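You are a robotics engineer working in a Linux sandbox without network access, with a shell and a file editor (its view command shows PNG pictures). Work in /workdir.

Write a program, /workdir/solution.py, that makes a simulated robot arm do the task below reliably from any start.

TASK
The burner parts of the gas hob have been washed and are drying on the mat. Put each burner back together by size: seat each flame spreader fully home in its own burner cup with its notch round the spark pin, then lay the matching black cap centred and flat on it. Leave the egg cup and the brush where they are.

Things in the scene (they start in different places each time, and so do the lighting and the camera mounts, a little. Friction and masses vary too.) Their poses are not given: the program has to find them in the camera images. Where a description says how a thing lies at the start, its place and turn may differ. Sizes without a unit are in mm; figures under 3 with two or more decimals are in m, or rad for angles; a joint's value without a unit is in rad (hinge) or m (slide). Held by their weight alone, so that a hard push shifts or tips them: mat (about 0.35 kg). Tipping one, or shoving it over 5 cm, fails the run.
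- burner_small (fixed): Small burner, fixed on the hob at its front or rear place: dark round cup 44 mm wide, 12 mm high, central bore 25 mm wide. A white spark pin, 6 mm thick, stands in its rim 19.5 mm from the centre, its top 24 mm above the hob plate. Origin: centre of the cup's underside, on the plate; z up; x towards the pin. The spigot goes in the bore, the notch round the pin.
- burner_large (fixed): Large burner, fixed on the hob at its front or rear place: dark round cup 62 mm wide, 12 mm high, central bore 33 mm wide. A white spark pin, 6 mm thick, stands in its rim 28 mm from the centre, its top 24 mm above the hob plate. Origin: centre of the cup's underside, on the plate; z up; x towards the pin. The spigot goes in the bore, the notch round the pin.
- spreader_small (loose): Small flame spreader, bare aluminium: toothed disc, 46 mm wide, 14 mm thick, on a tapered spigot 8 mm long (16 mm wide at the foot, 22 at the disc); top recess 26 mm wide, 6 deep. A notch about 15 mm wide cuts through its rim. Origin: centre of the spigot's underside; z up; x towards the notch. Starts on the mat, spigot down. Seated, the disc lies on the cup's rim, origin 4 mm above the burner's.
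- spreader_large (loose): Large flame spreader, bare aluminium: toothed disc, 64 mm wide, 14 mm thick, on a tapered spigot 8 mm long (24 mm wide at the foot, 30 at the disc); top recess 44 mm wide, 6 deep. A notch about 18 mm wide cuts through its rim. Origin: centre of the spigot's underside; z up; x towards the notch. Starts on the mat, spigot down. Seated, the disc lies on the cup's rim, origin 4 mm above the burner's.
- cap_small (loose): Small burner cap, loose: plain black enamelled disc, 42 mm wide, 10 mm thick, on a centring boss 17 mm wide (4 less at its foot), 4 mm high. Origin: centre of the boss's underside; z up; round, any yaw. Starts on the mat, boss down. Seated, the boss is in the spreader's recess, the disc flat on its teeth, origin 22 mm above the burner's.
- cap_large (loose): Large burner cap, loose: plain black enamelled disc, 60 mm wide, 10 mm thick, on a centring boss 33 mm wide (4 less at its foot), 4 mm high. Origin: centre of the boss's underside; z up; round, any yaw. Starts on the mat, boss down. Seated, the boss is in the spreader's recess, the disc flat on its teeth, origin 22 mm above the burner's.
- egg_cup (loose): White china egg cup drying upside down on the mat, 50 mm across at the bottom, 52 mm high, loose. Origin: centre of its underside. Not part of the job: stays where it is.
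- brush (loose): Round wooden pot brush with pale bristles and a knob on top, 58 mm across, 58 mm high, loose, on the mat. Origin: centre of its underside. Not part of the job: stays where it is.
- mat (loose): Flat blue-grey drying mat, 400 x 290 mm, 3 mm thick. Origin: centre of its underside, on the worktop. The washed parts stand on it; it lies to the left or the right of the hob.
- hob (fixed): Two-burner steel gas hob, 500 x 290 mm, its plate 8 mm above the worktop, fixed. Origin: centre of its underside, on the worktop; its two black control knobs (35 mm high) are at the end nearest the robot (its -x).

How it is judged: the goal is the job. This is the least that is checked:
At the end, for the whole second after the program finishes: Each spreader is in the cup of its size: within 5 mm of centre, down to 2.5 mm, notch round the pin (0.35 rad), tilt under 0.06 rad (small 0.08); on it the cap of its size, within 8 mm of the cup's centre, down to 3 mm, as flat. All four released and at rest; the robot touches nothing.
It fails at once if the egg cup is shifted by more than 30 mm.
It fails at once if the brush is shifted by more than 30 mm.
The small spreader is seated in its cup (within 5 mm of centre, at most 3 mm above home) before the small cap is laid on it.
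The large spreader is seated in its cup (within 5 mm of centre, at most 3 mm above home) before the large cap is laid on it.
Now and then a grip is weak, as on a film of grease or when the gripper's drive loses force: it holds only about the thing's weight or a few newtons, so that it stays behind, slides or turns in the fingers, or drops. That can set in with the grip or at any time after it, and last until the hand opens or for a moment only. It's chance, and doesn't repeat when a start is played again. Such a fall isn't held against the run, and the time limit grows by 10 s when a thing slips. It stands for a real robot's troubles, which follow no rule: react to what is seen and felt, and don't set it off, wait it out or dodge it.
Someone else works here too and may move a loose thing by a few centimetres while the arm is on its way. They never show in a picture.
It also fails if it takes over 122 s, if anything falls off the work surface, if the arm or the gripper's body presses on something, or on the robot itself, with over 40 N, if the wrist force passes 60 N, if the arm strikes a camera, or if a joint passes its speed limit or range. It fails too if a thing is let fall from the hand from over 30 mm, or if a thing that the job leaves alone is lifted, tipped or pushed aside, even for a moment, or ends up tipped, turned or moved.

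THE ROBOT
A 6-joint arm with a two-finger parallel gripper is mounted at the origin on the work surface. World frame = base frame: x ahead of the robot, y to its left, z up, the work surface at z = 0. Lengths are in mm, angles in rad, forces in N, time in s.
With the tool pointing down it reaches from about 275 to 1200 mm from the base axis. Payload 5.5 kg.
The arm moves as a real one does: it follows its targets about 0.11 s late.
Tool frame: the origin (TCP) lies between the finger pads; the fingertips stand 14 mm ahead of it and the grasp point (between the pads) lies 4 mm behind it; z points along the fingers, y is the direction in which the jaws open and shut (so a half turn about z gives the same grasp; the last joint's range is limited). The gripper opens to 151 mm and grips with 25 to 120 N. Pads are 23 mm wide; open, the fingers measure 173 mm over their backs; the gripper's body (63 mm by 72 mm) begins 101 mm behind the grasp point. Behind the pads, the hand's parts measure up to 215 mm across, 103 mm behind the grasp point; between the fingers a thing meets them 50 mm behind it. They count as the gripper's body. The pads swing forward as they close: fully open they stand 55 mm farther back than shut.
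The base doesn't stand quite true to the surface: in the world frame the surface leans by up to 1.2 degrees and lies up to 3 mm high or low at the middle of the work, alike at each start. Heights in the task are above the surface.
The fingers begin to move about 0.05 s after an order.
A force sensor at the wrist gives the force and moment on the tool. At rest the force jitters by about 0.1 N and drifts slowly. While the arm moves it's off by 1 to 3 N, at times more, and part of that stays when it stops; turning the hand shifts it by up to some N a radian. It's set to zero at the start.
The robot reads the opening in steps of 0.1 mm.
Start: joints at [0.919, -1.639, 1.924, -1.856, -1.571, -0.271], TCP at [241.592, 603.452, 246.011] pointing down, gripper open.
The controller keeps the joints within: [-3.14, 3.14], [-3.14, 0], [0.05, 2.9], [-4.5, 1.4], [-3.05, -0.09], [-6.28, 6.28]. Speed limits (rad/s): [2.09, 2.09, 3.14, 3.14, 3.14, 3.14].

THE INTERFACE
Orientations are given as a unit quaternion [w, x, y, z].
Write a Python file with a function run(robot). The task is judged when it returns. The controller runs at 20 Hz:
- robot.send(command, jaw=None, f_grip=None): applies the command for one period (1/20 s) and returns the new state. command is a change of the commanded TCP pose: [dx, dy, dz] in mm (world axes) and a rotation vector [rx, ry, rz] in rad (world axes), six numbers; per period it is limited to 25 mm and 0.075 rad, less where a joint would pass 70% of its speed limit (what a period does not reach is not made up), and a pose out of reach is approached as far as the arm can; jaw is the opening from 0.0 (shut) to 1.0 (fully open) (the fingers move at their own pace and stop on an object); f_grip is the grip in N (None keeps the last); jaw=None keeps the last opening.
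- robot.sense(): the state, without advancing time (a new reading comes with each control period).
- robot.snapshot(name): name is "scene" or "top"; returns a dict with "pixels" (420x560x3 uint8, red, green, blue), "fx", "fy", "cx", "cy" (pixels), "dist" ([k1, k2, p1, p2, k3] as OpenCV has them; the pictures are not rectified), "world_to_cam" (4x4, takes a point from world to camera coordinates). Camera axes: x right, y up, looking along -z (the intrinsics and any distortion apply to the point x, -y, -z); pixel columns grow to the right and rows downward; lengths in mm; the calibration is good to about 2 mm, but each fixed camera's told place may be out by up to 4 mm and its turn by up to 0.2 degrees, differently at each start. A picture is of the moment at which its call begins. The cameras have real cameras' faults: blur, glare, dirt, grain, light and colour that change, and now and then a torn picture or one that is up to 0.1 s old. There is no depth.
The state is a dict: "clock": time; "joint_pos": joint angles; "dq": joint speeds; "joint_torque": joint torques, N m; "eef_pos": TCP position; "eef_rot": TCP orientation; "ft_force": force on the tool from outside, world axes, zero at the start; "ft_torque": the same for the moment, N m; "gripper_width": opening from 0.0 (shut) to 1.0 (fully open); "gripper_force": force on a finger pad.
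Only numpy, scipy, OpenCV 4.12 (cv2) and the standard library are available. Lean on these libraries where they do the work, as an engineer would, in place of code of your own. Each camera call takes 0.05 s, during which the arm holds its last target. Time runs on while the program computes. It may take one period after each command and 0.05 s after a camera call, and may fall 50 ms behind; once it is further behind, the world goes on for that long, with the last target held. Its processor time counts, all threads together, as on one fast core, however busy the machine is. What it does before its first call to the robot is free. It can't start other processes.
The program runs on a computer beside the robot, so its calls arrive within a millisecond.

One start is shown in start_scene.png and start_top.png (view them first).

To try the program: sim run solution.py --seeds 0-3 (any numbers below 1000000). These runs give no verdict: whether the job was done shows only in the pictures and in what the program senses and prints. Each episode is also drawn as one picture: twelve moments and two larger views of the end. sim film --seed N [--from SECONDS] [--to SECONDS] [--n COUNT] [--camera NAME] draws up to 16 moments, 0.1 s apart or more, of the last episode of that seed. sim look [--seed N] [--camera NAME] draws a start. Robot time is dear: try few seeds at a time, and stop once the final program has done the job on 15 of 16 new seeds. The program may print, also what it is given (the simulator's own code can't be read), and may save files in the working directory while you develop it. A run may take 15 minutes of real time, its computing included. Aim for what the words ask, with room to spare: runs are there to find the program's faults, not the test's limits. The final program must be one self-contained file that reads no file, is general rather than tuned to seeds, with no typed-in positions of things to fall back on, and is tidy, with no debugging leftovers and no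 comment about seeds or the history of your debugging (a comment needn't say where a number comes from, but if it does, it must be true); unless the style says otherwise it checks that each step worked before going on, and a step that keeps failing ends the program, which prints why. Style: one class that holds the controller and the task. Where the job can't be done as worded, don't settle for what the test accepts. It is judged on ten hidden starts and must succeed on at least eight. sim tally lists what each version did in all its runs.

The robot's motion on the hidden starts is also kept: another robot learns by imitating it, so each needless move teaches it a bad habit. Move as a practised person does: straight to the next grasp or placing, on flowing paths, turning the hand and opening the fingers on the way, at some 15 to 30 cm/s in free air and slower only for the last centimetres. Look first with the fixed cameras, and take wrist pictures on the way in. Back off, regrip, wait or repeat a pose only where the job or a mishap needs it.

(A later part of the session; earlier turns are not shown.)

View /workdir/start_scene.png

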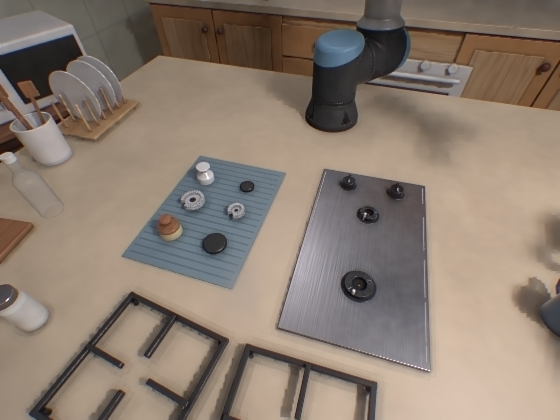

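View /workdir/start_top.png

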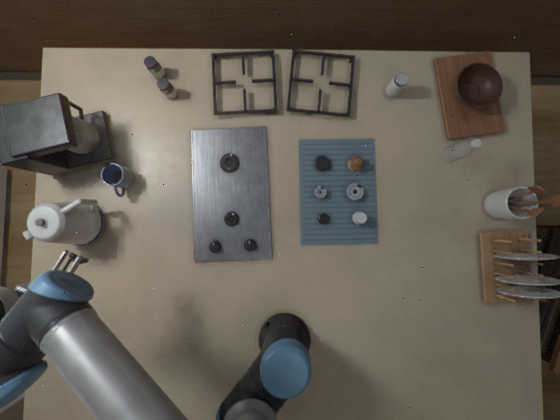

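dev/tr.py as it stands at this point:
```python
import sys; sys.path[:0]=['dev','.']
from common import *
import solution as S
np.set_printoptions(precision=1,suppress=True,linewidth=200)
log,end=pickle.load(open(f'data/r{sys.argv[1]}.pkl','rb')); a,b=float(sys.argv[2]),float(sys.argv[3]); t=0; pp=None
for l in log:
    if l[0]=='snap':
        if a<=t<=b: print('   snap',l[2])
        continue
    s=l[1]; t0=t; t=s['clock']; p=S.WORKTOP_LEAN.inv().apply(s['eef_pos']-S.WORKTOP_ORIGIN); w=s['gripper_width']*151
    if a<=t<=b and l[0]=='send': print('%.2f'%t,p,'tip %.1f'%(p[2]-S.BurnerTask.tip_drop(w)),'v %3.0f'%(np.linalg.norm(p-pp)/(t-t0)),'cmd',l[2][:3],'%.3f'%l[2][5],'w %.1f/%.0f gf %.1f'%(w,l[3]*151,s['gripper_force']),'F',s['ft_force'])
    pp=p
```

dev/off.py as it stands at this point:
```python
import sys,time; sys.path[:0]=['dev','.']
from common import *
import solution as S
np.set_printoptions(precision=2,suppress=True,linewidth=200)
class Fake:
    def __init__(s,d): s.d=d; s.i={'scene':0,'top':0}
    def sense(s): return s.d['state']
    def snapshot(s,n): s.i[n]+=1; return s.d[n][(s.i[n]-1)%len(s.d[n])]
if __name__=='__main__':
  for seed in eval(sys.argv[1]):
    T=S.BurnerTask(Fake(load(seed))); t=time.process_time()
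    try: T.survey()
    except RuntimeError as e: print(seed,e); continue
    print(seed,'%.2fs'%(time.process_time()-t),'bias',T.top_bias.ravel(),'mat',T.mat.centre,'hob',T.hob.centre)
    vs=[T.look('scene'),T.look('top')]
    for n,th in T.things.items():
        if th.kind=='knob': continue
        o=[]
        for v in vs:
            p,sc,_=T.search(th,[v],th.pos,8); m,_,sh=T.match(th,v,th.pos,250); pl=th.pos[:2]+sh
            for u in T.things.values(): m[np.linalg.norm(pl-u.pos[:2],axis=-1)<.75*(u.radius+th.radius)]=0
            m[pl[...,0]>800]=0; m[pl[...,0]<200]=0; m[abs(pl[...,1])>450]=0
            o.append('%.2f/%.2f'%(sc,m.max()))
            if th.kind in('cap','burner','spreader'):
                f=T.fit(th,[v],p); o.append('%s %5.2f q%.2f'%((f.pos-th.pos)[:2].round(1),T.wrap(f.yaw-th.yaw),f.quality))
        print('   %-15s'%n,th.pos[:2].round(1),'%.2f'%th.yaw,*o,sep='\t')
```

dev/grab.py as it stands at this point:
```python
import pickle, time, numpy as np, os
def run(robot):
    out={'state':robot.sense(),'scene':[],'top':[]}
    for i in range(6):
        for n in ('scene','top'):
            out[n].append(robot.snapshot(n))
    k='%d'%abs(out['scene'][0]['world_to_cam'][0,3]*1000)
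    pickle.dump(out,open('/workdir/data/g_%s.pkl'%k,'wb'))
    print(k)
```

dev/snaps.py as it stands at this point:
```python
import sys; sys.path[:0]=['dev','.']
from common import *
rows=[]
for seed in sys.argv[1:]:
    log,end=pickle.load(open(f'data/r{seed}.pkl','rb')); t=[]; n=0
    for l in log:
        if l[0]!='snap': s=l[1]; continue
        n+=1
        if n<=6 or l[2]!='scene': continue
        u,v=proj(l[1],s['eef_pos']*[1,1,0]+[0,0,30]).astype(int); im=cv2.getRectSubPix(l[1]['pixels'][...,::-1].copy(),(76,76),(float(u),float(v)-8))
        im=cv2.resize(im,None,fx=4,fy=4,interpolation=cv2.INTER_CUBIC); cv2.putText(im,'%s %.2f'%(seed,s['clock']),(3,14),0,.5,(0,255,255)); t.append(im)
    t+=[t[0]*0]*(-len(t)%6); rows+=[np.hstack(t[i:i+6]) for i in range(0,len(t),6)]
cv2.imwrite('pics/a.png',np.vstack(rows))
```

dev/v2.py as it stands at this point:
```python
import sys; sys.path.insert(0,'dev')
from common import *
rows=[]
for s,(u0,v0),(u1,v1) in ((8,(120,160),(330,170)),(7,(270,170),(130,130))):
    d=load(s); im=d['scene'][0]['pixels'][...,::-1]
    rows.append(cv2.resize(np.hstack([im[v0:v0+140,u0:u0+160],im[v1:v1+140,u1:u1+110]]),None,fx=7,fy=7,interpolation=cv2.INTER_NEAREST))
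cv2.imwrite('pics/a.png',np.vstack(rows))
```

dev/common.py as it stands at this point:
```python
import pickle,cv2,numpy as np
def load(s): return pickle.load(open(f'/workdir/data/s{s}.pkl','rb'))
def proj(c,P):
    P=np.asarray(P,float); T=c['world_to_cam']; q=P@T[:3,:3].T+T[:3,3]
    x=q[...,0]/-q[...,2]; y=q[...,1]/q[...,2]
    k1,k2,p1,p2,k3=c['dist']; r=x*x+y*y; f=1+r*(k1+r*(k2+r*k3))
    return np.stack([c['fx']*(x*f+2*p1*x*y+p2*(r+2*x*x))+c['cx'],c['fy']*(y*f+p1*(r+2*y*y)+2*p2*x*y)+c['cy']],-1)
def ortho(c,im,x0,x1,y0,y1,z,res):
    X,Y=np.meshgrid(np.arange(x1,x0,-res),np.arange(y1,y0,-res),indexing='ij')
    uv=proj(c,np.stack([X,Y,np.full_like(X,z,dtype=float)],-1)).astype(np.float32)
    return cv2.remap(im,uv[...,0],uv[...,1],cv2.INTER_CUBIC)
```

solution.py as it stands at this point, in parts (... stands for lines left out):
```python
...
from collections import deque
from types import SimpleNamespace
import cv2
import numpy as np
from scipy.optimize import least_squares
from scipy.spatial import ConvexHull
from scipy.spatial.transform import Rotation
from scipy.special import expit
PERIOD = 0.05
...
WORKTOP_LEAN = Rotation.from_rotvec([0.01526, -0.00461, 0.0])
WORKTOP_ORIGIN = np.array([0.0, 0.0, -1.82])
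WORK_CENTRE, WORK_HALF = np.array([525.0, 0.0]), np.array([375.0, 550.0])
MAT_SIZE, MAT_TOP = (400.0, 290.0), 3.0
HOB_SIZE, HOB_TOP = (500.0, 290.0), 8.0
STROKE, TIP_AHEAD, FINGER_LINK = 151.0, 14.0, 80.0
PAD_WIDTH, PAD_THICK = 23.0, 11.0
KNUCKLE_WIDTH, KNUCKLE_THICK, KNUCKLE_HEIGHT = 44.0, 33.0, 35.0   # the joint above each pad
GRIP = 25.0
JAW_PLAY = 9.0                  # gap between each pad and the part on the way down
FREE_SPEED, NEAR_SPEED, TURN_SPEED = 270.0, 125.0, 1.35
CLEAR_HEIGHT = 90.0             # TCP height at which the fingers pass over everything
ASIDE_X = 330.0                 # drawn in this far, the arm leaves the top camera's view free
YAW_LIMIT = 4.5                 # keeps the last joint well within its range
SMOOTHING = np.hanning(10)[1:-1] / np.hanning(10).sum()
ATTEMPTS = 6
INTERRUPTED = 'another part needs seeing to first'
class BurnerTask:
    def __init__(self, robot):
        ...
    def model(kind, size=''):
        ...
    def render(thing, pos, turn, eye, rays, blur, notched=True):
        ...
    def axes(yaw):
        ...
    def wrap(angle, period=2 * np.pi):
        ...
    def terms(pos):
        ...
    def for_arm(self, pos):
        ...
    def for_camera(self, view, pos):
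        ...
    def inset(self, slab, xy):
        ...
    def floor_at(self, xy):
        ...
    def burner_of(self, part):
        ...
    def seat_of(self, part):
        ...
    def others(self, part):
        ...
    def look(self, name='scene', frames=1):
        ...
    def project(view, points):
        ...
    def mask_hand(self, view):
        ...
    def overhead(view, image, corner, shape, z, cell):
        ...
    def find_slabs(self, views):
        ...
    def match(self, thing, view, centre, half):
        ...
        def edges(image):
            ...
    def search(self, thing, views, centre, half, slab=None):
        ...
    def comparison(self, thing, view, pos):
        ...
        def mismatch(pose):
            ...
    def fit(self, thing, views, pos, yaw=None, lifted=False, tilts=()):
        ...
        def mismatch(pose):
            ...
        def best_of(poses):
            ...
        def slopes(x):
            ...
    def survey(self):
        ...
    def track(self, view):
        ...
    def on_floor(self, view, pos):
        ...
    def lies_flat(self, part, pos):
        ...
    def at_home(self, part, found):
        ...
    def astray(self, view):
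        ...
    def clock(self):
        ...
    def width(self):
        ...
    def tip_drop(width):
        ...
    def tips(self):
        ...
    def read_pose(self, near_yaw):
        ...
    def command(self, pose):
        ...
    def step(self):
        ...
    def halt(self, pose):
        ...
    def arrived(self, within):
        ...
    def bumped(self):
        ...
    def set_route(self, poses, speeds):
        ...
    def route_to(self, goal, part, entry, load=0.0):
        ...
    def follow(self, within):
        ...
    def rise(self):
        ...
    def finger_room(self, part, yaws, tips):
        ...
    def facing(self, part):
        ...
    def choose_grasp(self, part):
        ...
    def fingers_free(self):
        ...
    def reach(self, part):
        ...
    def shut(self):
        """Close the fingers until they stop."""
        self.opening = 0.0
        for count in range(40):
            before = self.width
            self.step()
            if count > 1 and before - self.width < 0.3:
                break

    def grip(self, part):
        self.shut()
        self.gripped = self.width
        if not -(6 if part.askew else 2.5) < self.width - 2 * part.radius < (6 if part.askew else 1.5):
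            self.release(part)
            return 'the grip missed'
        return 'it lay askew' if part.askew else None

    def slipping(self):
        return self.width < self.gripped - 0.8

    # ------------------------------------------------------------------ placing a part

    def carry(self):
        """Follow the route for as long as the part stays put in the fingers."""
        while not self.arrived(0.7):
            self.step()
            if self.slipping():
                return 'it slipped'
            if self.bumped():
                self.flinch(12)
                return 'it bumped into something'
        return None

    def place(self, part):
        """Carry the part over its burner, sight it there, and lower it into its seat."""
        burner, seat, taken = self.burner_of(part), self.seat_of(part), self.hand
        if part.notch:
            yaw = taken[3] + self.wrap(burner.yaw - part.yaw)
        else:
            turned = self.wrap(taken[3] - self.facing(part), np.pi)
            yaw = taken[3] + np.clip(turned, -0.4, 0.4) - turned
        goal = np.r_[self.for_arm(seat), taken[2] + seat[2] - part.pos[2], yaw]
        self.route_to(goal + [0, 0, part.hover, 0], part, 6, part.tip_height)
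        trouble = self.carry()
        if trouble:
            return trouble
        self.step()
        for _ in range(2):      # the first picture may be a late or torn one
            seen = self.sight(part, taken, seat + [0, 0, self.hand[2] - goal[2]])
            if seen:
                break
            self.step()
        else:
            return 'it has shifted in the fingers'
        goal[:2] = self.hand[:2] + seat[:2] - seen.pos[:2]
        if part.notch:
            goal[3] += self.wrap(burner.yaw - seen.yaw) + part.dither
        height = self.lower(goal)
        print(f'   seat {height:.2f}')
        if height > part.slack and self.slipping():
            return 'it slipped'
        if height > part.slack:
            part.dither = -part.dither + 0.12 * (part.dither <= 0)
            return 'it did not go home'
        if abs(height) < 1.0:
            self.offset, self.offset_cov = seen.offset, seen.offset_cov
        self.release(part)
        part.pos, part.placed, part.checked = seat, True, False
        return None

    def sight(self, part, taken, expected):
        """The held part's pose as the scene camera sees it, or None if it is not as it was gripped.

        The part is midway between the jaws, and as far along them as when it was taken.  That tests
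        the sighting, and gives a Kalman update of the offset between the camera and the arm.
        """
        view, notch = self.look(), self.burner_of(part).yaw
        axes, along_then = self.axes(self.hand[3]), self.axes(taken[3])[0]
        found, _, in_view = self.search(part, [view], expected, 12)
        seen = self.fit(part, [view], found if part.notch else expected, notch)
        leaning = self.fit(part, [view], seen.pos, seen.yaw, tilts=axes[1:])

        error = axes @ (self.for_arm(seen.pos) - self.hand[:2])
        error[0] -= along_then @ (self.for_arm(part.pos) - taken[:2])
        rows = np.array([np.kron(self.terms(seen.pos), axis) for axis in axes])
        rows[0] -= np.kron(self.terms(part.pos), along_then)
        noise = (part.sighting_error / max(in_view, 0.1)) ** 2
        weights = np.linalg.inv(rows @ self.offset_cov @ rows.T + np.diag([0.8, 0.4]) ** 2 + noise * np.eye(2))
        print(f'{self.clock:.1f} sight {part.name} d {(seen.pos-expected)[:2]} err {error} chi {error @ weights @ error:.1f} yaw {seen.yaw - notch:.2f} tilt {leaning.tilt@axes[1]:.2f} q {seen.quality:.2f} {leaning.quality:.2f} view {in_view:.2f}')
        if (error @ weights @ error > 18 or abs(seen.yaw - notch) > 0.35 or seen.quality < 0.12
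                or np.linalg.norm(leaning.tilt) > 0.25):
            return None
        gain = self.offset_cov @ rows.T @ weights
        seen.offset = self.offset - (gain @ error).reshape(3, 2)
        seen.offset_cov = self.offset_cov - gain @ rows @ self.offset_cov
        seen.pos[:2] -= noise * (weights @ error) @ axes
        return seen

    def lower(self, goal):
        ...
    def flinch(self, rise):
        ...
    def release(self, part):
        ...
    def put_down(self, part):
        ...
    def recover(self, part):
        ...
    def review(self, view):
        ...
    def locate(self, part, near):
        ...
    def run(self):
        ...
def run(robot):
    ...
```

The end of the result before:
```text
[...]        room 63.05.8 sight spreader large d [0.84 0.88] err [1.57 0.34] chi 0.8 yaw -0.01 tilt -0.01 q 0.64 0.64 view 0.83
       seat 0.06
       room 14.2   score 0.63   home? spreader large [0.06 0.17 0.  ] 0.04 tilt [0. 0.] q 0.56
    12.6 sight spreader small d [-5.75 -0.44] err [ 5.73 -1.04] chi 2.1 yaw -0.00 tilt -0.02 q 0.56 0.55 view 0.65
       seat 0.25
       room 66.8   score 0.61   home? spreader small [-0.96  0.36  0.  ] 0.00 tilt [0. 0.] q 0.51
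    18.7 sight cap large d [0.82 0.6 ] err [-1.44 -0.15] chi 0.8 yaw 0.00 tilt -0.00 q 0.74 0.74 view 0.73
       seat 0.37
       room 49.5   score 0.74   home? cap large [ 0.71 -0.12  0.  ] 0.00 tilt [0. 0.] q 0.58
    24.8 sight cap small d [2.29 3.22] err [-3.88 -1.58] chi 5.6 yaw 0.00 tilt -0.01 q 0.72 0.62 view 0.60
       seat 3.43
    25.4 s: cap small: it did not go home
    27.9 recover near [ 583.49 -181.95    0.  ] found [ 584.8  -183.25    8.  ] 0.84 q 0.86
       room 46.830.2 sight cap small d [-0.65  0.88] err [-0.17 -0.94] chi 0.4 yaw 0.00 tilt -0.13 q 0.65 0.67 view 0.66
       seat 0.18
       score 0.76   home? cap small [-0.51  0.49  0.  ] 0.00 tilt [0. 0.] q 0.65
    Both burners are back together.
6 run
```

```bash
cd /workdir; python3 dev/tr.py 7 24.2 28 | cut -c1-125 | awk 'NR%2==0'; python3 dev/tr.py 11 21.5 25.7 | cut -c1-125 | awk '{k=$0; sub(/.* w /,"",k); sub(/F.*/,"",k); if(k!=p || NR>70) print; p=k}'
cat > dev/ends.py <<'E'
from off import *
ims=[]
for seed in eval(sys.argv[1]):
    log,end=pickle.load(open(f'data/r{seed}.pkl','rb')); sn=[l[1] for l in log if l[0]=='snap']
    T=S.BurnerTask(Fake(dict(state=log[0][1],scene=sn[:3],top=sn[3:6]))); T.survey(); v=T.look()
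    im=np.mean([e['pixels'] for e in end],0)[...,::-1].astype(np.float32)
    for n in ('burner_large','burner_small'):
        p=T.things[n].pos; k=np.linalg.norm(p-v.eye)/305; u=T.project(v,p+[0,0,18]); w=int(100/k)
        a=cv2.resize(cv2.getRectSubPix(im,(w,w),tuple(map(float,u))),(225,225),interpolation=cv2.INTER_CUBIC); a=np.clip(a*110/a.mean(),0,255).astype(np.uint8)
        cv2.putText(a,str(seed),(3,14),0,.5,(0,255,255)); ims.append(a)
ims+=[ims[0]*0]*(-len(ims)%8); cv2.imwrite('pics/a.png',np.vstack([np.hstack(ims[i:i+8]) for i in range(0,len(ims),8)]))
E
cat > dev/clear.py <<'E'
# least gap between fingers / carried part and the other things, from a recorded run
from off import *
def gaps(seed):
    log,end=pickle.load(open(f'data/r{seed}.pkl','rb')); sn=[l[1] for l in log if l[0]=='snap']
    T=S.BurnerTask(Fake(dict(state=log[0][1],scene=sn[:3],top=sn[3:6]))); T.survey(); held=None; best={}; pj=1
    for l in log:
        if l[0]!='send': continue
        T.state=l[1]; T.hand=h=T.read_pose(T.hand[3]); w=T.width; tip=T.tips; A=T.axes(h[3])
        if l[3]==0 and pj>0: held=min(T.parts,key=lambda p:np.linalg.norm(p.pos[:2]-h[:2]))
        if l[3]>0 and pj==0:
            b=T.seat_of(held); held.pos=b if np.linalg.norm(b[:2]-h[:2])<15 else np.r_[h[:2]-T.terms(h)@T.offset,8]; held.rel=l[1]['clock']; held.arm=h[:2]; held=None
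        pj=l[3]
        for t in T.others(held):
            if held is not None and t.size==held.size and t.kind!='knob' and np.linalg.norm(t.pos[:2]-h[:2])<12: continue
            if l[1]['clock']-getattr(t,'rel',-9)<.22: continue
            c=getattr(t,'arm',T.for_arm(t.pos)); x,y=np.abs(A@(c-h[:2])); z=t.pos[2]+t.rings[:,0]; r=t.rings[:,1]+t.rings[:,3]
            for nm,wd,th,z0 in (('pad',23,11,0),('knuckle',44,33,35)):
                d=np.hypot(max(x-wd/2,0),y-np.clip(y,w/2,w/2+th))-r; g=np.hypot(np.maximum(d,0),np.maximum(tip+z0-z,0)).min()
                k=(nm,t.name); best[k]=min(best.get(k,(99,0)),(round(float(g),1),round(l[1]['clock'],2)))
            if held is not None:
                g=np.hypot(np.maximum(np.hypot(x,y)-r-held.radius,0),np.maximum(tip-held.tip_height-z,0)).min(); k=('load',t.name); best[k]=min(best.get(k,(99,0)),(round(float(g),1),round(l[1]['clock'],2)))
    print(seed,[(k,v) for k,v in sorted(best.items(),key=lambda kv:kv[1]) if v[0]<8 or k[1] in('brush','egg_cup') and v[0]<14])
for s in eval(sys.argv[1]): gaps(s)
E
python3 dev/clear.py "range(3,12)"; python3 dev/ends.py "range(12)"
```

View /workdir/pics/a.png

```text
24.29 [508.3 177.7  19.9] tip 8.5 v   2 cmd [0. 0. 0.] 0.000 w 39.7/0 gf 24.8 F [-1.7 -1.2  6. ]
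24.39 [508.3 177.7  20. ] tip 8.6 v   1 cmd [-0.  -0.   0.7] 0.000 w 39.5/0 gf 25.1 F [-0.3 -1.2  2.7]
24.49 [507.8 177.6  21.2] tip 9.8 v  20 cmd [-0.1 -0.3  3.8] 0.000 w 39.5/0 gf 25.5 F [-0.3 -1.2 -1.7]
24.59 [507.4 177.1  27.6] tip 16.2 v  83 cmd [-0.3 -1.2  8.6] 0.000 w 39.5/0 gf 25.5 F [-0.1 -0.7 -2.9]
24.69 [506.9 175.2  42.3] tip 30.9 v 171 cmd [-0.8 -2.9 11.2] 0.000 w 39.5/0 gf 25.5 F [-0.5 -1.3 -1.6]
24.79 [506.1 170.1  62.8] tip 51.4 v 219 cmd [-1.7 -6.6  8. ] 0.000 w 39.5/0 gf 25.5 F [ 0.4 -0.3  0.2]
24.89 [503.6 158.6  80.1] tip 68.7 v 207 cmd [ -2.8 -10.9   2.6] 0.000 w 39.5/0 gf 25.5 F [0.1 0.1 1.2]
24.99 [498.7 139.2  88.5] tip 77.1 v 228 cmd [ -3.3 -12.9  -0. ] 0.000 w 39.5/0 gf 25.5 F [ 0.5 -0.4  0.4]
25.09 [492.2 114.7  90.5] tip 79.1 v 260 cmd [ -3.4 -13.1  -0.2] 0.000 w 39.5/0 gf 25.5 F [ 0.1 -1.1 -1.3]
25.19 [485.3  88.9  90.7] tip 79.3 v 269 cmd [ -3.4 -13.1  -0.2] 0.000 w 39.5/0 gf 25.5 F [-0.3 -0.8 -0.8]
25.29 [478.5  62.8  90.7] tip 79.3 v 270 cmd [ -3.4 -13.1  -0.2] 0.000 w 39.5/0 gf 25.5 F [ 0.6 -1.  -0.2]
25.39 [471.7  36.7  90.6] tip 79.2 v 270 cmd [ -3.4 -13.1  -0.5] 0.000 w 39.5/0 gf 25.5 F [ 0.9 -2.  -0.1]
25.49 [465.   10.5  90.1] tip 78.8 v 270 cmd [ -3.4 -13.   -0.9] 0.000 w 39.5/0 gf 25.5 F [ 0.5 -1.5 -0.9]
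25.59 [458.2 -15.6  88.9] tip 77.5 v 270 cmd [ -3.4 -13.   -1.2] 0.000 w 39.5/0 gf 24.2 F [ 0.5 -1.5  0.3]
25.69 [451.5 -41.6  87.1] tip 75.6 v 269 cmd [ -3.3 -12.7  -1.2] 0.000 w 38.8/0 gf 25.5 F [ 1.1 -1.1 -0.5]
25.79 [445.  -66.6  85.1] tip 73.6 v 253 cmd [-2.4 -9.3 -0.9] 0.000 w 38.8/0 gf 25.5 F [-0.6 -1.3 -0.3]
25.89 [439.8 -86.2  83.6] tip 72.1 v 182 cmd [-1.  -3.7  0.4] 0.000 w 38.8/0 gf 25.5 F [-0.1 -2.7 -1.3]
25.99 [436.9 -96.4  83.9] tip 72.4 v  83 cmd [ 0.2 -1.1  1.4] 0.000 w 38.8/0 gf 25.5 F [-0.7 -2.1 -1.4]
26.09 [ 436.9 -100.8   85.7] tip 74.2 v  43 cmd [ 1.3 -3.1 -2.3] -0.000 w 38.8/0 gf 25.5 F [-0.2 -0.9  0.6]
26.19 [ 439.2 -106.7   82.4] tip 70.9 v  92 cmd [ 2.2 -5.1 -8.2] -0.000 w 38.8/0 gf 25.5 F [-0.7 -0.5  1.3]
26.29 [ 443.  -115.7   69.7] tip 58.2 v 179 cmd [ 1.7 -3.9 -8.2] -0.000 w 38.8/0 gf 25.5 F [-0.7 -2.1 -0.1]
26.39 [ 445.9 -123.5   54.2] tip 42.8 v 165 cmd [ 0.6 -1.3 -3.8] -0.000 w 38.8/0 gf 25.5 F [ 0.2 -1.5 -1.5]
26.49 [ 447.2 -127.3   44.6] tip 33.1 v  83 cmd [ 0.  -0.1 -0.7] -0.000 w 38.8/0 gf 25.5 F [ 0.5 -1.9 -2. ]
26.59 [ 447.6 -128.3   41.3] tip 29.9 v  22 cmd [ 0.  0. -0.] 0.000 w 38.8/0 gf 25.5 F [ 0.2 -1.2 -0.7]
26.69 [ 447.8 -128.6   40.7] tip 29.2 v   4 cmd [ 0.   0.  -0.6] 0.000 w 38.8/0 gf 25.5 F [ 0.2 -1.2 -0.5]
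26.79 [ 448.  -128.7   39.8] tip 28.3 v  14 cmd [ 0.   0.  -1.8] 0.000 w 38.8/0 gf 25.5 F [-0.  -1.1 -0.2]
26.89 [ 448.  -128.7   36.7] tip 25.2 v  36 cmd [ 0.  0. -2.] 0.000 w 38.8/0 gf 25.5 F [ 0.3 -1.4  0.2]
26.99 [ 447.9 -128.6   33.1] tip 21.6 v  33 cmd [ 0.   0.  -1.1] 0.000 w 38.8/0 gf 25.5 F [-0.1 -1.2 -1. ]
27.09 [ 447.9 -128.6   30.6] tip 19.1 v  24 cmd [ 0.   0.  -1.1] 0.000 w 38.8/0 gf 25.5 F [ 0.2 -1.4 -0.4]
27.19 [ 447.9 -128.6   28.3] tip 16.8 v  22 cmd [ 0.   0.  -1.1] 0.000 w 38.8/0 gf 27.2 F [-4.1 -0.6 12.7]
27.29 [ 448.1 -128.8   28.9] tip 17.4 v  18 cmd [ 0.   0.  -3.1] 0.000 w 38.8/58 gf 25.5 F [-0.1 -1.1 -0.1]
27.39 [ 448.  -128.7   29. ] tip 19.7 v   5 cmd [-0.  -0.   1.3] 0.000 w 53.1/58 gf 0.0 F [ 0.2 -1.3 -0.4]
27.49 [ 447.7 -128.5   31. ] tip 22.6 v  33 cmd [-0.  -0.1  5.4] 0.000 w 58.0/58 gf 0.0 F [-0.1 -0.9 -1.7]
27.59 [ 447.6 -128.4   39.8] tip 31.5 v 110 cmd [-0.  -0.1  9.4] 0.000 w 58.0/58 gf 0.0 F [ 0.3 -1.5 -2.1]
27.69 [ 447.7 -128.5   56.2] tip 47.8 v 177 cmd [-0.  -0.1  9. ] 0.000 w 58.0/58 gf 0.0 F [ 0.4 -1.4 -0.7]
27.79 [ 448.1 -128.8   73.7] tip 65.3 v 167 cmd [-0.  -0.1  4.7] 0.000 w 58.0/58 gf 0.0 F [-0.  -1.8  1.3]
27.89 [ 448.3 -128.9   85.1] tip 76.8 v  94 cmd [-0. -0.  1.] 0.000 w 58.0/58 gf 0.0 F [-0.  -1.4  1.4]
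   snap scene
21.52 [627.3 151.2  82.5] tip 74.1 v 269 cmd [ 6.2 11.6  0. ] 0.007 w 58.0/58 gf 0.0 F [0.9 1.4 0.7]
   snap scene
21.93 [656.  205.9  57.7] tip 49.3 v 118 cmd [ 0.1  0.2 -7.6] 0.000 w 58.0/58 gf 0.0 F [0.9 3.1 0.8]
22.38 [656.3 206.5  20.5] tip 12.1 v  23 cmd [ 0.   0.  -0.1] 0.000 w 58.0/0 gf 0.0 F [ 0.7  1.7 -0.3]
22.43 [656.4 206.5  19.9] tip 10.4 v  11 cmd [ 0.  0. -0.] 0.000 w 51.7/0 gf 0.0 F [ 1.4  1.8 -0.3]
22.48 [656.4 206.5  19.7] tip 8.9 v   5 cmd [0. 0. 0.] 0.000 w 43.6/0 gf 0.0 F [1.2 1.9 0. ]
22.52 [656.7 206.5  19.9] tip 8.5 v   8 cmd [0. 0. 0.] 0.000 w 39.5/0 gf 24.9 F [0.8 2.  5.1]
22.68 [656.8 206.5  20. ] tip 8.6 v   1 cmd [-0.  -0.   0.7] 0.000 w 39.5/0 gf 25.2 F [1.2 1.7 2.1]
22.73 [656.6 206.5  20.2] tip 8.8 v   6 cmd [-0.  -0.1  1.9] 0.000 w 39.5/0 gf 25.5 F [ 1.   1.8 -1.5]
24.07 [666.1 -52.5  81.4] tip 69.9 v 270 cmd [  0.5 -13.4  -1.3] 0.000 w 39.0/0 gf 26.5 F [ 2.1  2.7 -1.2]
24.12 [666.6 -65.9  80.3] tip 68.8 v 270 cmd [  0.5 -13.4  -1.3] 0.000 w 39.0/0 gf 25.5 F [ 1.4  2.4 -0.2]
   snap scene
24.88 [ 670.1 -169.    59.8] tip 48.3 v   1 cmd [-0.4 -0.4 -0.6] 0.000 w 39.0/0 gf 25.5 F [ 0.9  1.9 -0.6]
25.02 [ 669.7 -169.5   58. ] tip 46.5 v  19 cmd [-0.  -0.  -1.1] 0.000 w 39.0/0 gf 25.5 F [ 1.   1.9 -0.5]
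25.07 [ 669.5 -169.6   56.9] tip 45.4 v  21 cmd [-0.  -0.  -1.1] 0.000 w 39.0/0 gf 25.5 F [ 1.2  1.8 -0.7]
25.12 [ 669.5 -169.6   55.8] tip 44.3 v  22 cmd [-0.   0.  -1.1] 0.000 w 39.0/0 gf 25.5 F [ 1.   1.5 -0.6]
25.18 [ 669.4 -169.7   54.7] tip 43.2 v  22 cmd [-0.   0.  -1.1] 0.000 w 39.0/0 gf 25.5 F [ 1.2  1.3 -0.7]
25.23 [ 669.4 -169.7   53.6] tip 42.1 v  22 cmd [ 0.   0.  -1.1] 0.000 w 39.0/0 gf 25.5 F [ 1.1  1.6 -0.4]
25.27 [ 669.4 -169.7   52.5] tip 41.0 v  22 cmd [ 0.   0.  -1.1] 0.000 w 39.0/0 gf 25.5 F [ 1.   1.2 -0.3]
25.32 [ 669.4 -169.7   51.4] tip 39.9 v  22 cmd [ 0.  0. -1.] 0.000 w 39.0/0 gf 25.5 F [ 0.8  1.4 -0.5]
25.38 [ 669.4 -169.7   50.3] tip 38.9 v  21 cmd [ 0.   0.  -0.7] 0.000 w 39.0/0 gf 26.4 F [-0.9  2.1  5.9]
25.43 [ 669.8 -169.9   50.1] tip 38.7 v  10 cmd [-0.1 -0.   4.3] 0.000 w 39.0/0 gf 26.9 F [-0.9  2.3 11.4]
25.48 [ 669.5 -169.8   50.8] tip 39.3 v  14 cmd [ 0.   0.  -2.5] 0.000 w 39.0/0 gf 25.5 F [ 0.5  1.7 -0.5]
25.52 [ 669.5 -169.8   51.1] tip 39.6 v   6 cmd [0. 0. 0.] 0.000 w 39.0/0 gf 25.5 F [1.  1.5 0. ]
25.57 [ 669.4 -169.7   50.7] tip 39.3 v   7 cmd [0. 0. 0.] 0.000 w 39.0/0 gf 25.5 F [ 1.   1.8 -0.4]
25.62 [ 669.3 -169.7   50.5] tip 39.0 v   5 cmd [-0.  -0.   0.2] 0.000 w 39.0/0 gf 25.5 F [ 1.1  1.9 -0.8]
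25.68 [ 669.3 -169.6   50.5] tip 39.0 v   1 cmd [-0.  -0.   0.7] 0.000 w 39.0/0 gf 25.5 F [ 1.   1.7 -0.7]
3 [(('pad', 'burner large'), (0.0, 8.22)), (('pad', 'burner small'), (0.0, 14.68)), (('pad', 'spreader large'), (1.3, 21.62)), (('pad', 'spreader small'), (1.5, 28.27)), (('load', 'egg_cup'), (12.7, 25.52))]
4 [(('pad', 'burner large'), (0.0, 8.61)), (('pad', 'burner small'), (0.0, 15.96)), (('pad', 'spreader large'), (1.7, 23.11)), (('pad', 'spreader small'), (1.8, 30.31)), (('knuckle', 'brush'), (12.3, 26.26))]
5 [(('pad', 'burner small'), (0.0, 15.44)), (('pad', 'burner large'), (1.1, 8.04)), (('pad', 'spreader small'), (1.5, 27.19)), (('pad', 'spreader large'), (1.6, 20.54))]
6 [(('pad', 'burner small'), (0.0, 13.68)), (('pad', 'burner large'), (0.1, 7.23)), (('pad', 'spreader small'), (1.7, 28.48)), (('pad', 'spreader large'), (2.1, 20.73))]
7 [(('pad', 'burner large'), (0.0, 7.69)), (('pad', 'burner small'), (0.0, 15.04)), (('pad', 'spreader small'), (1.8, 31.29)), (('pad', 'spreader large'), (2.0, 21.34)), (('knuckle', 'brush'), (9.6, 17.64)), (('load', 'egg_cup'), (12.7, 4.94)), (('load', 'brush'), (12.9, 25.14)), (('pad', 'brush'), (13.0, 22.94))]
8 [(('pad', 'burner small'), (0.0, 15.25)), (('pad', 'burner large'), (0.1, 8.0)), (('pad', 'spreader small'), (1.9, 28.1)), (('pad', 'spreader large'), (2.0, 21.6)), (('pad', 'cap large'), (6.9, 18.05)), (('pad', 'cap small'), (6.9, 24.2))]
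9 [(('pad', 'burner large'), (0.0, 8.68)), (('pad', 'burner small'), (0.0, 15.78)), (('pad', 'spreader small'), (2.0, 26.88)), (('pad', 'spreader large'), (2.2, 21.93)), (('pad', 'cap large'), (7.1, 18.28)), (('pad', 'cap small'), (7.1, 23.88)), (('load', 'brush'), (12.9, 12.83)), (('load', 'egg_cup'), (12.9, 19.38))]
10 [(('pad', 'burner large'), (0.0, 8.47)), (('pad', 'burner small'), (0.0, 15.27)), (('pad', 'spreader small'), (2.1, 28.07)), (('pad', 'spreader large'), (2.2, 22.22)), (('pad', 'cap small'), (6.9, 24.67)), (('pad', 'cap large'), (7.1, 18.37)), (('load', 'brush'), (12.9, 19.57))]
11 [(('pad', 'burner small'), (0.0, 13.72)), (('pad', 'burner large'), (0.5, 7.03)), (('pad', 'spreader small'), (1.8, 31.23)), (('pad', 'spreader large'), (2.1, 19.73)), (('pad', 'cap small'), (7.7, 22.32)), (('load', 'egg_cup'), (12.6, 4.22)), (('pad', 'brush'), (13.0, 21.27))]
```

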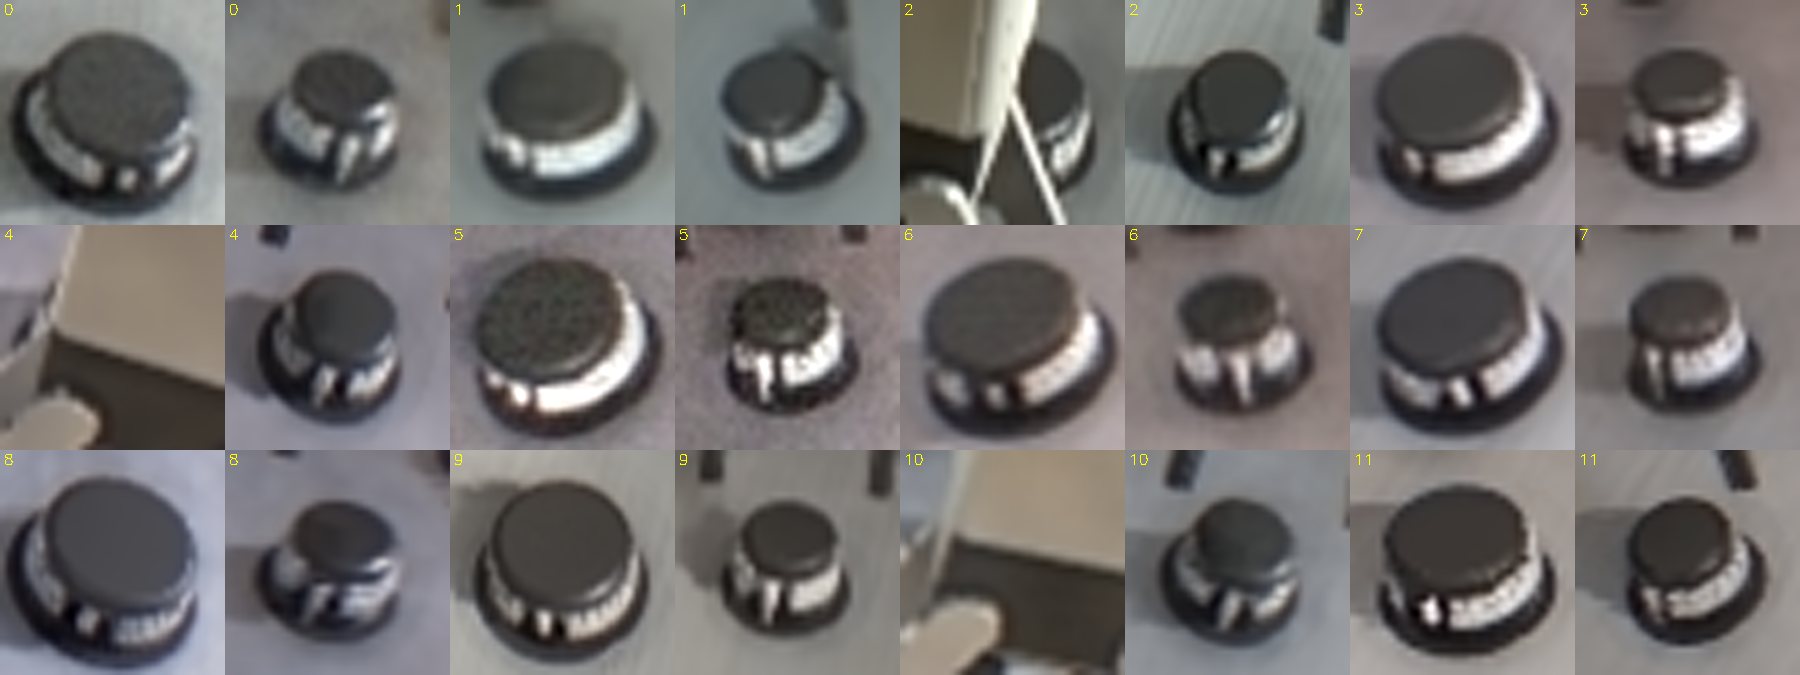

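```bash
cd /workdir; python3 - <<'E'
s=open('solution.py').read()
def rep(a,b):
    global s
    assert s.count(a)==1,(s.count(a),a)
    s=s.replace(a,b)
rep("""    def slipping(self):
        return self.width < self.gripped - 0.8
""","""    def slid(self):
        \"\"\"Whether the fingers have closed a little further: the part hangs lower, by its rounded edge.\"\"\"
        return self.width < self.gripped - 0.35

    def lost(self):
        return self.width < self.gripped - 2.5
""")
s=s.replace("self.slipping()","self.lost()")
rep("before - self.width < 0.3:","before - self.width < 0.15:")
rep("""        if height > part.slack and self.lost():
            return 'it slipped'
        if height > part.slack:
""","""        if height > part.slack and self.lost():
            return 'it slipped'
        if height > part.slack + 5 * self.slid():
""")
rep("noise = (part.sighting_error / max(in_view, 0.1)) ** 2","noise = (part.sighting_error / max(in_view, 0.1) + 3 * self.slid()) ** 2")
open('solution.py','w').write(s)
E
sed -i 's/range(6)/range(3)/' dev/grab.py; sim run dev/grab.py --seeds 100-129 > /tmp/o.txt
python3 - <<'E'
import re,os
t=open('/tmp/o.txt').read()
for s,k in re.findall(r'seed (\d+):.*?printed:\s+(\d+)',t,re.S): os.rename(f'data/g_{k}.pkl',f'data/s{s}.pkl')
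E
cat > dev/surv.py <<'E'
from off import *
ims=[]
for seed in eval(sys.argv[1]):
    d=load(seed); T=S.BurnerTask(Fake(d))
    try: T.survey()
    except RuntimeError as e: print(seed,'FAIL',e); continue
    vs=[T.look('scene',3),T.look('top',3)]; o=[]; 
    for n,th in T.things.items():
        sc=[T.search(th,[v],th.pos,6)[1] for v in vs]
        if min(sc)<.5: o.append('%s sc %.2f %.2f'%(n,*sc))
        if th.kind in('burner','spreader','cap'):
            f=[T.fit(th,[v],th.pos) for v in vs]; dy=[T.wrap(x.yaw-th.yaw) for x in f]; dp=np.linalg.norm(f[0].pos-f[1].pos)
            if max(np.abs(dy))>.1 or dp>2.2 or f[0].quality<.45: o.append('%s dy %s dp %.1f q %.2f %.2f'%(n,np.array(dy),dp,f[0].quality,f[1].quality))
    import io,contextlib
    with contextlib.redirect_stdout(io.StringIO()) as b: [T.choose_grasp(p) for p in T.parts]; T.track(T.look())
    print(seed,'bias',T.top_bias[0],'hob-burner',(T.axes(T.hob.yaw)@((T.things['burner_large'].pos+T.things['burner_small'].pos)[:2]/2-T.hob.centre)).round(0),b.getvalue().replace('room','').strip(),o)
    c=T.mat.centre; im=T.overhead(vs[0],d['scene'][0]['pixels'][...,::-1].copy(),c-[220,200],(293,266),22,1.5); im=np.clip(im*(120/im.mean()),0,255).astype(np.uint8)
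    for th in T.things.values():
        if th.loose:
            u=((th.pos[:2]-c+[220,200])/1.5)[::-1]; cv2.circle(im,tuple(u.astype(int)),int(th.radius/1.5)+3,(0,255,0),1)
            if th.notch: cv2.line(im,tuple((u+np.array([np.sin(th.yaw),np.cos(th.yaw)])*(th.radius/1.5)).astype(int)),tuple((u+np.array([np.sin(th.yaw),np.cos(th.yaw)])*35).astype(int)),(0,0,255),1)
    cv2.putText(im,str(seed),(3,14),0,.5,(0,255,255)); ims.append(im)
ims+=[ims[0]*0]*(-len(ims)%6); cv2.imwrite('pics/a.png',np.vstack([np.hstack(ims[i:i+6]) for i in range(0,len(ims),6)]))
E
OMP_NUM_THREADS=1 python3 dev/surv.py "range(100,130)"
```

View /workdir/pics/a.png

```text
100 bias [-1.3  -6.26] hob-burner [11.  5.] 30.5    56.8    15.6    69.3 []
101 bias [-1.16 -0.53] hob-burner [11.  2.] 32.2    30.5    41.5    14.6 []
102 bias [5.75 1.79] hob-burner [ 4. -3.] 43.0    14.7    25.8    15.4 []
103 bias [-0.89  7.77] hob-burner [ 7. -6.] 15.0    15.6    27.8    39.1 ['spreader_large dy [-0.    0.02] dp 2.4 q 0.59 0.63']
104 bias [-5.77  0.35] hob-burner [15. -0.] 49.8    55.5    40.5    48.7 []
105 bias [8.01 7.09] hob-burner [ 4. -3.] 86.4    61.6    69.2    73.8 ['spreader_small dy [0.03 0.02] dp 2.4 q 0.56 0.60']
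106 bias [ 2.18 -3.12] hob-burner [8. 3.] 39.5    14.0    14.8    20.9 []
107 bias [-5.51 -3.86] hob-burner [14.  1.] 47.3    34.7    49.2    50.9 []
108 bias [ 2.54 -1.46] hob-burner [11.  1.] 52.6    14.0    30.0    64.8 ['spreader_small dy [-0.06 -0.04] dp 2.2 q 0.67 0.68']
109 bias [ -1.55 -11.06] hob-burner [11.  8.] 74.4    64.2    17.0    19.0 []
110 bias [-9.06 -1.67] hob-burner [18.  0.] 63.1    16.9    28.1    25.8 []
111 bias [ 4.3  -3.77] hob-burner [7. 1.] 47.2    21.4    43.3    14.2 ['spreader_small dy [0.01 0.03] dp 2.9 q 0.65 0.70']
112 bias [-4.06  6.23] hob-burner [13. -4.] 31.9    90.4    43.2    52.6 ['spreader_small sc 0.27 0.58', 'spreader_small dy [-0.8  -0.05] dp 1.1 q 0.66 0.40']
113 bias [ 7.68 -0.71] hob-burner [ 3. -0.] 55.1    30.8    54.5    59.8 ['spreader_large dy [ 0.02 -0.01] dp 2.3 q 0.61 0.68', 'spreader_small dy [ 0.06 -0.05] dp 2.5 q 0.65 0.69']
114 bias [-0.52 -7.34] hob-burner [10.  5.] 48.2    56.6    34.2    27.0 []
115 bias [-1.56  2.17] hob-burner [10. -2.] 14.8    37.4    43.2    15.0 []
116 bias [-3.49  5.83] hob-burner [12. -5.] 57.8    38.9    57.7    40.6 ['spreader_large dy [0.01 0.01] dp 2.8 q 0.69 0.63', 'cap_large dy [0. 0.] dp 2.4 q 0.87 0.45', 'cap_small dy [0. 0.] dp 2.9 q 0.90 0.52']
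117 bias [0.08 3.18] hob-burner [10. -3.] 37.7    21.0    45.7    50.5 []
118 bias [-0.61  3.12] hob-burner [11. -2.] 41.7    22.6    38.9    47.7 []
119 bias [3.43 6.08] hob-burner [ 5. -5.] 16.2    49.3    41.0    27.8 []
120 bias [ 1.98 -4.25] hob-burner [10.  2.] 47.1    26.6    37.0    15.4 ['spreader_small dy [0.02 0.01] dp 2.4 q 0.65 0.52']
121 bias [-3.59 -6.27] hob-burner [13.  3.] 45.4    33.9    55.0    52.8 []
122 bias [-6.49 -3.93] hob-burner [14.  1.] 60.9    51.2    40.4    59.3 []
123 bias [4.49 0.23] hob-burner [4. 1.] 38.6    59.0    16.8    19.5 []
124 bias [ 8.73 -5.25] hob-burner [3. 4.] 38.4    38.9    34.3    15.6 []
125 bias [-1.2  -0.25] hob-burner [11. -0.] 56.4    17.2    28.5    35.5 ['spreader_large dy [0.05 0.01] dp 2.9 q 0.70 0.70']
126 bias [-0.4  -2.71] hob-burner [13.  1.] 37.2    32.1    32.7    30.8 ['spreader_large sc 0.49 0.63']
127 bias [ 5.74 -0.18] hob-burner [ 6. -2.] 49.1    29.4    58.7    47.7 ['spreader_large dy [-0.    0.01] dp 2.6 q 0.73 0.70']
128 bias [-0.17 -0.29] hob-burner [10.  1.] 39.5    19.7    15.9    34.1 ['burner_small dy [-0.01 -2.69] dp 0.3 q 0.68 0.62']
129 bias [-4.1  6.1] hob-burner [13. -4.] 24.1    50.9    53.4    23.4 []
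```

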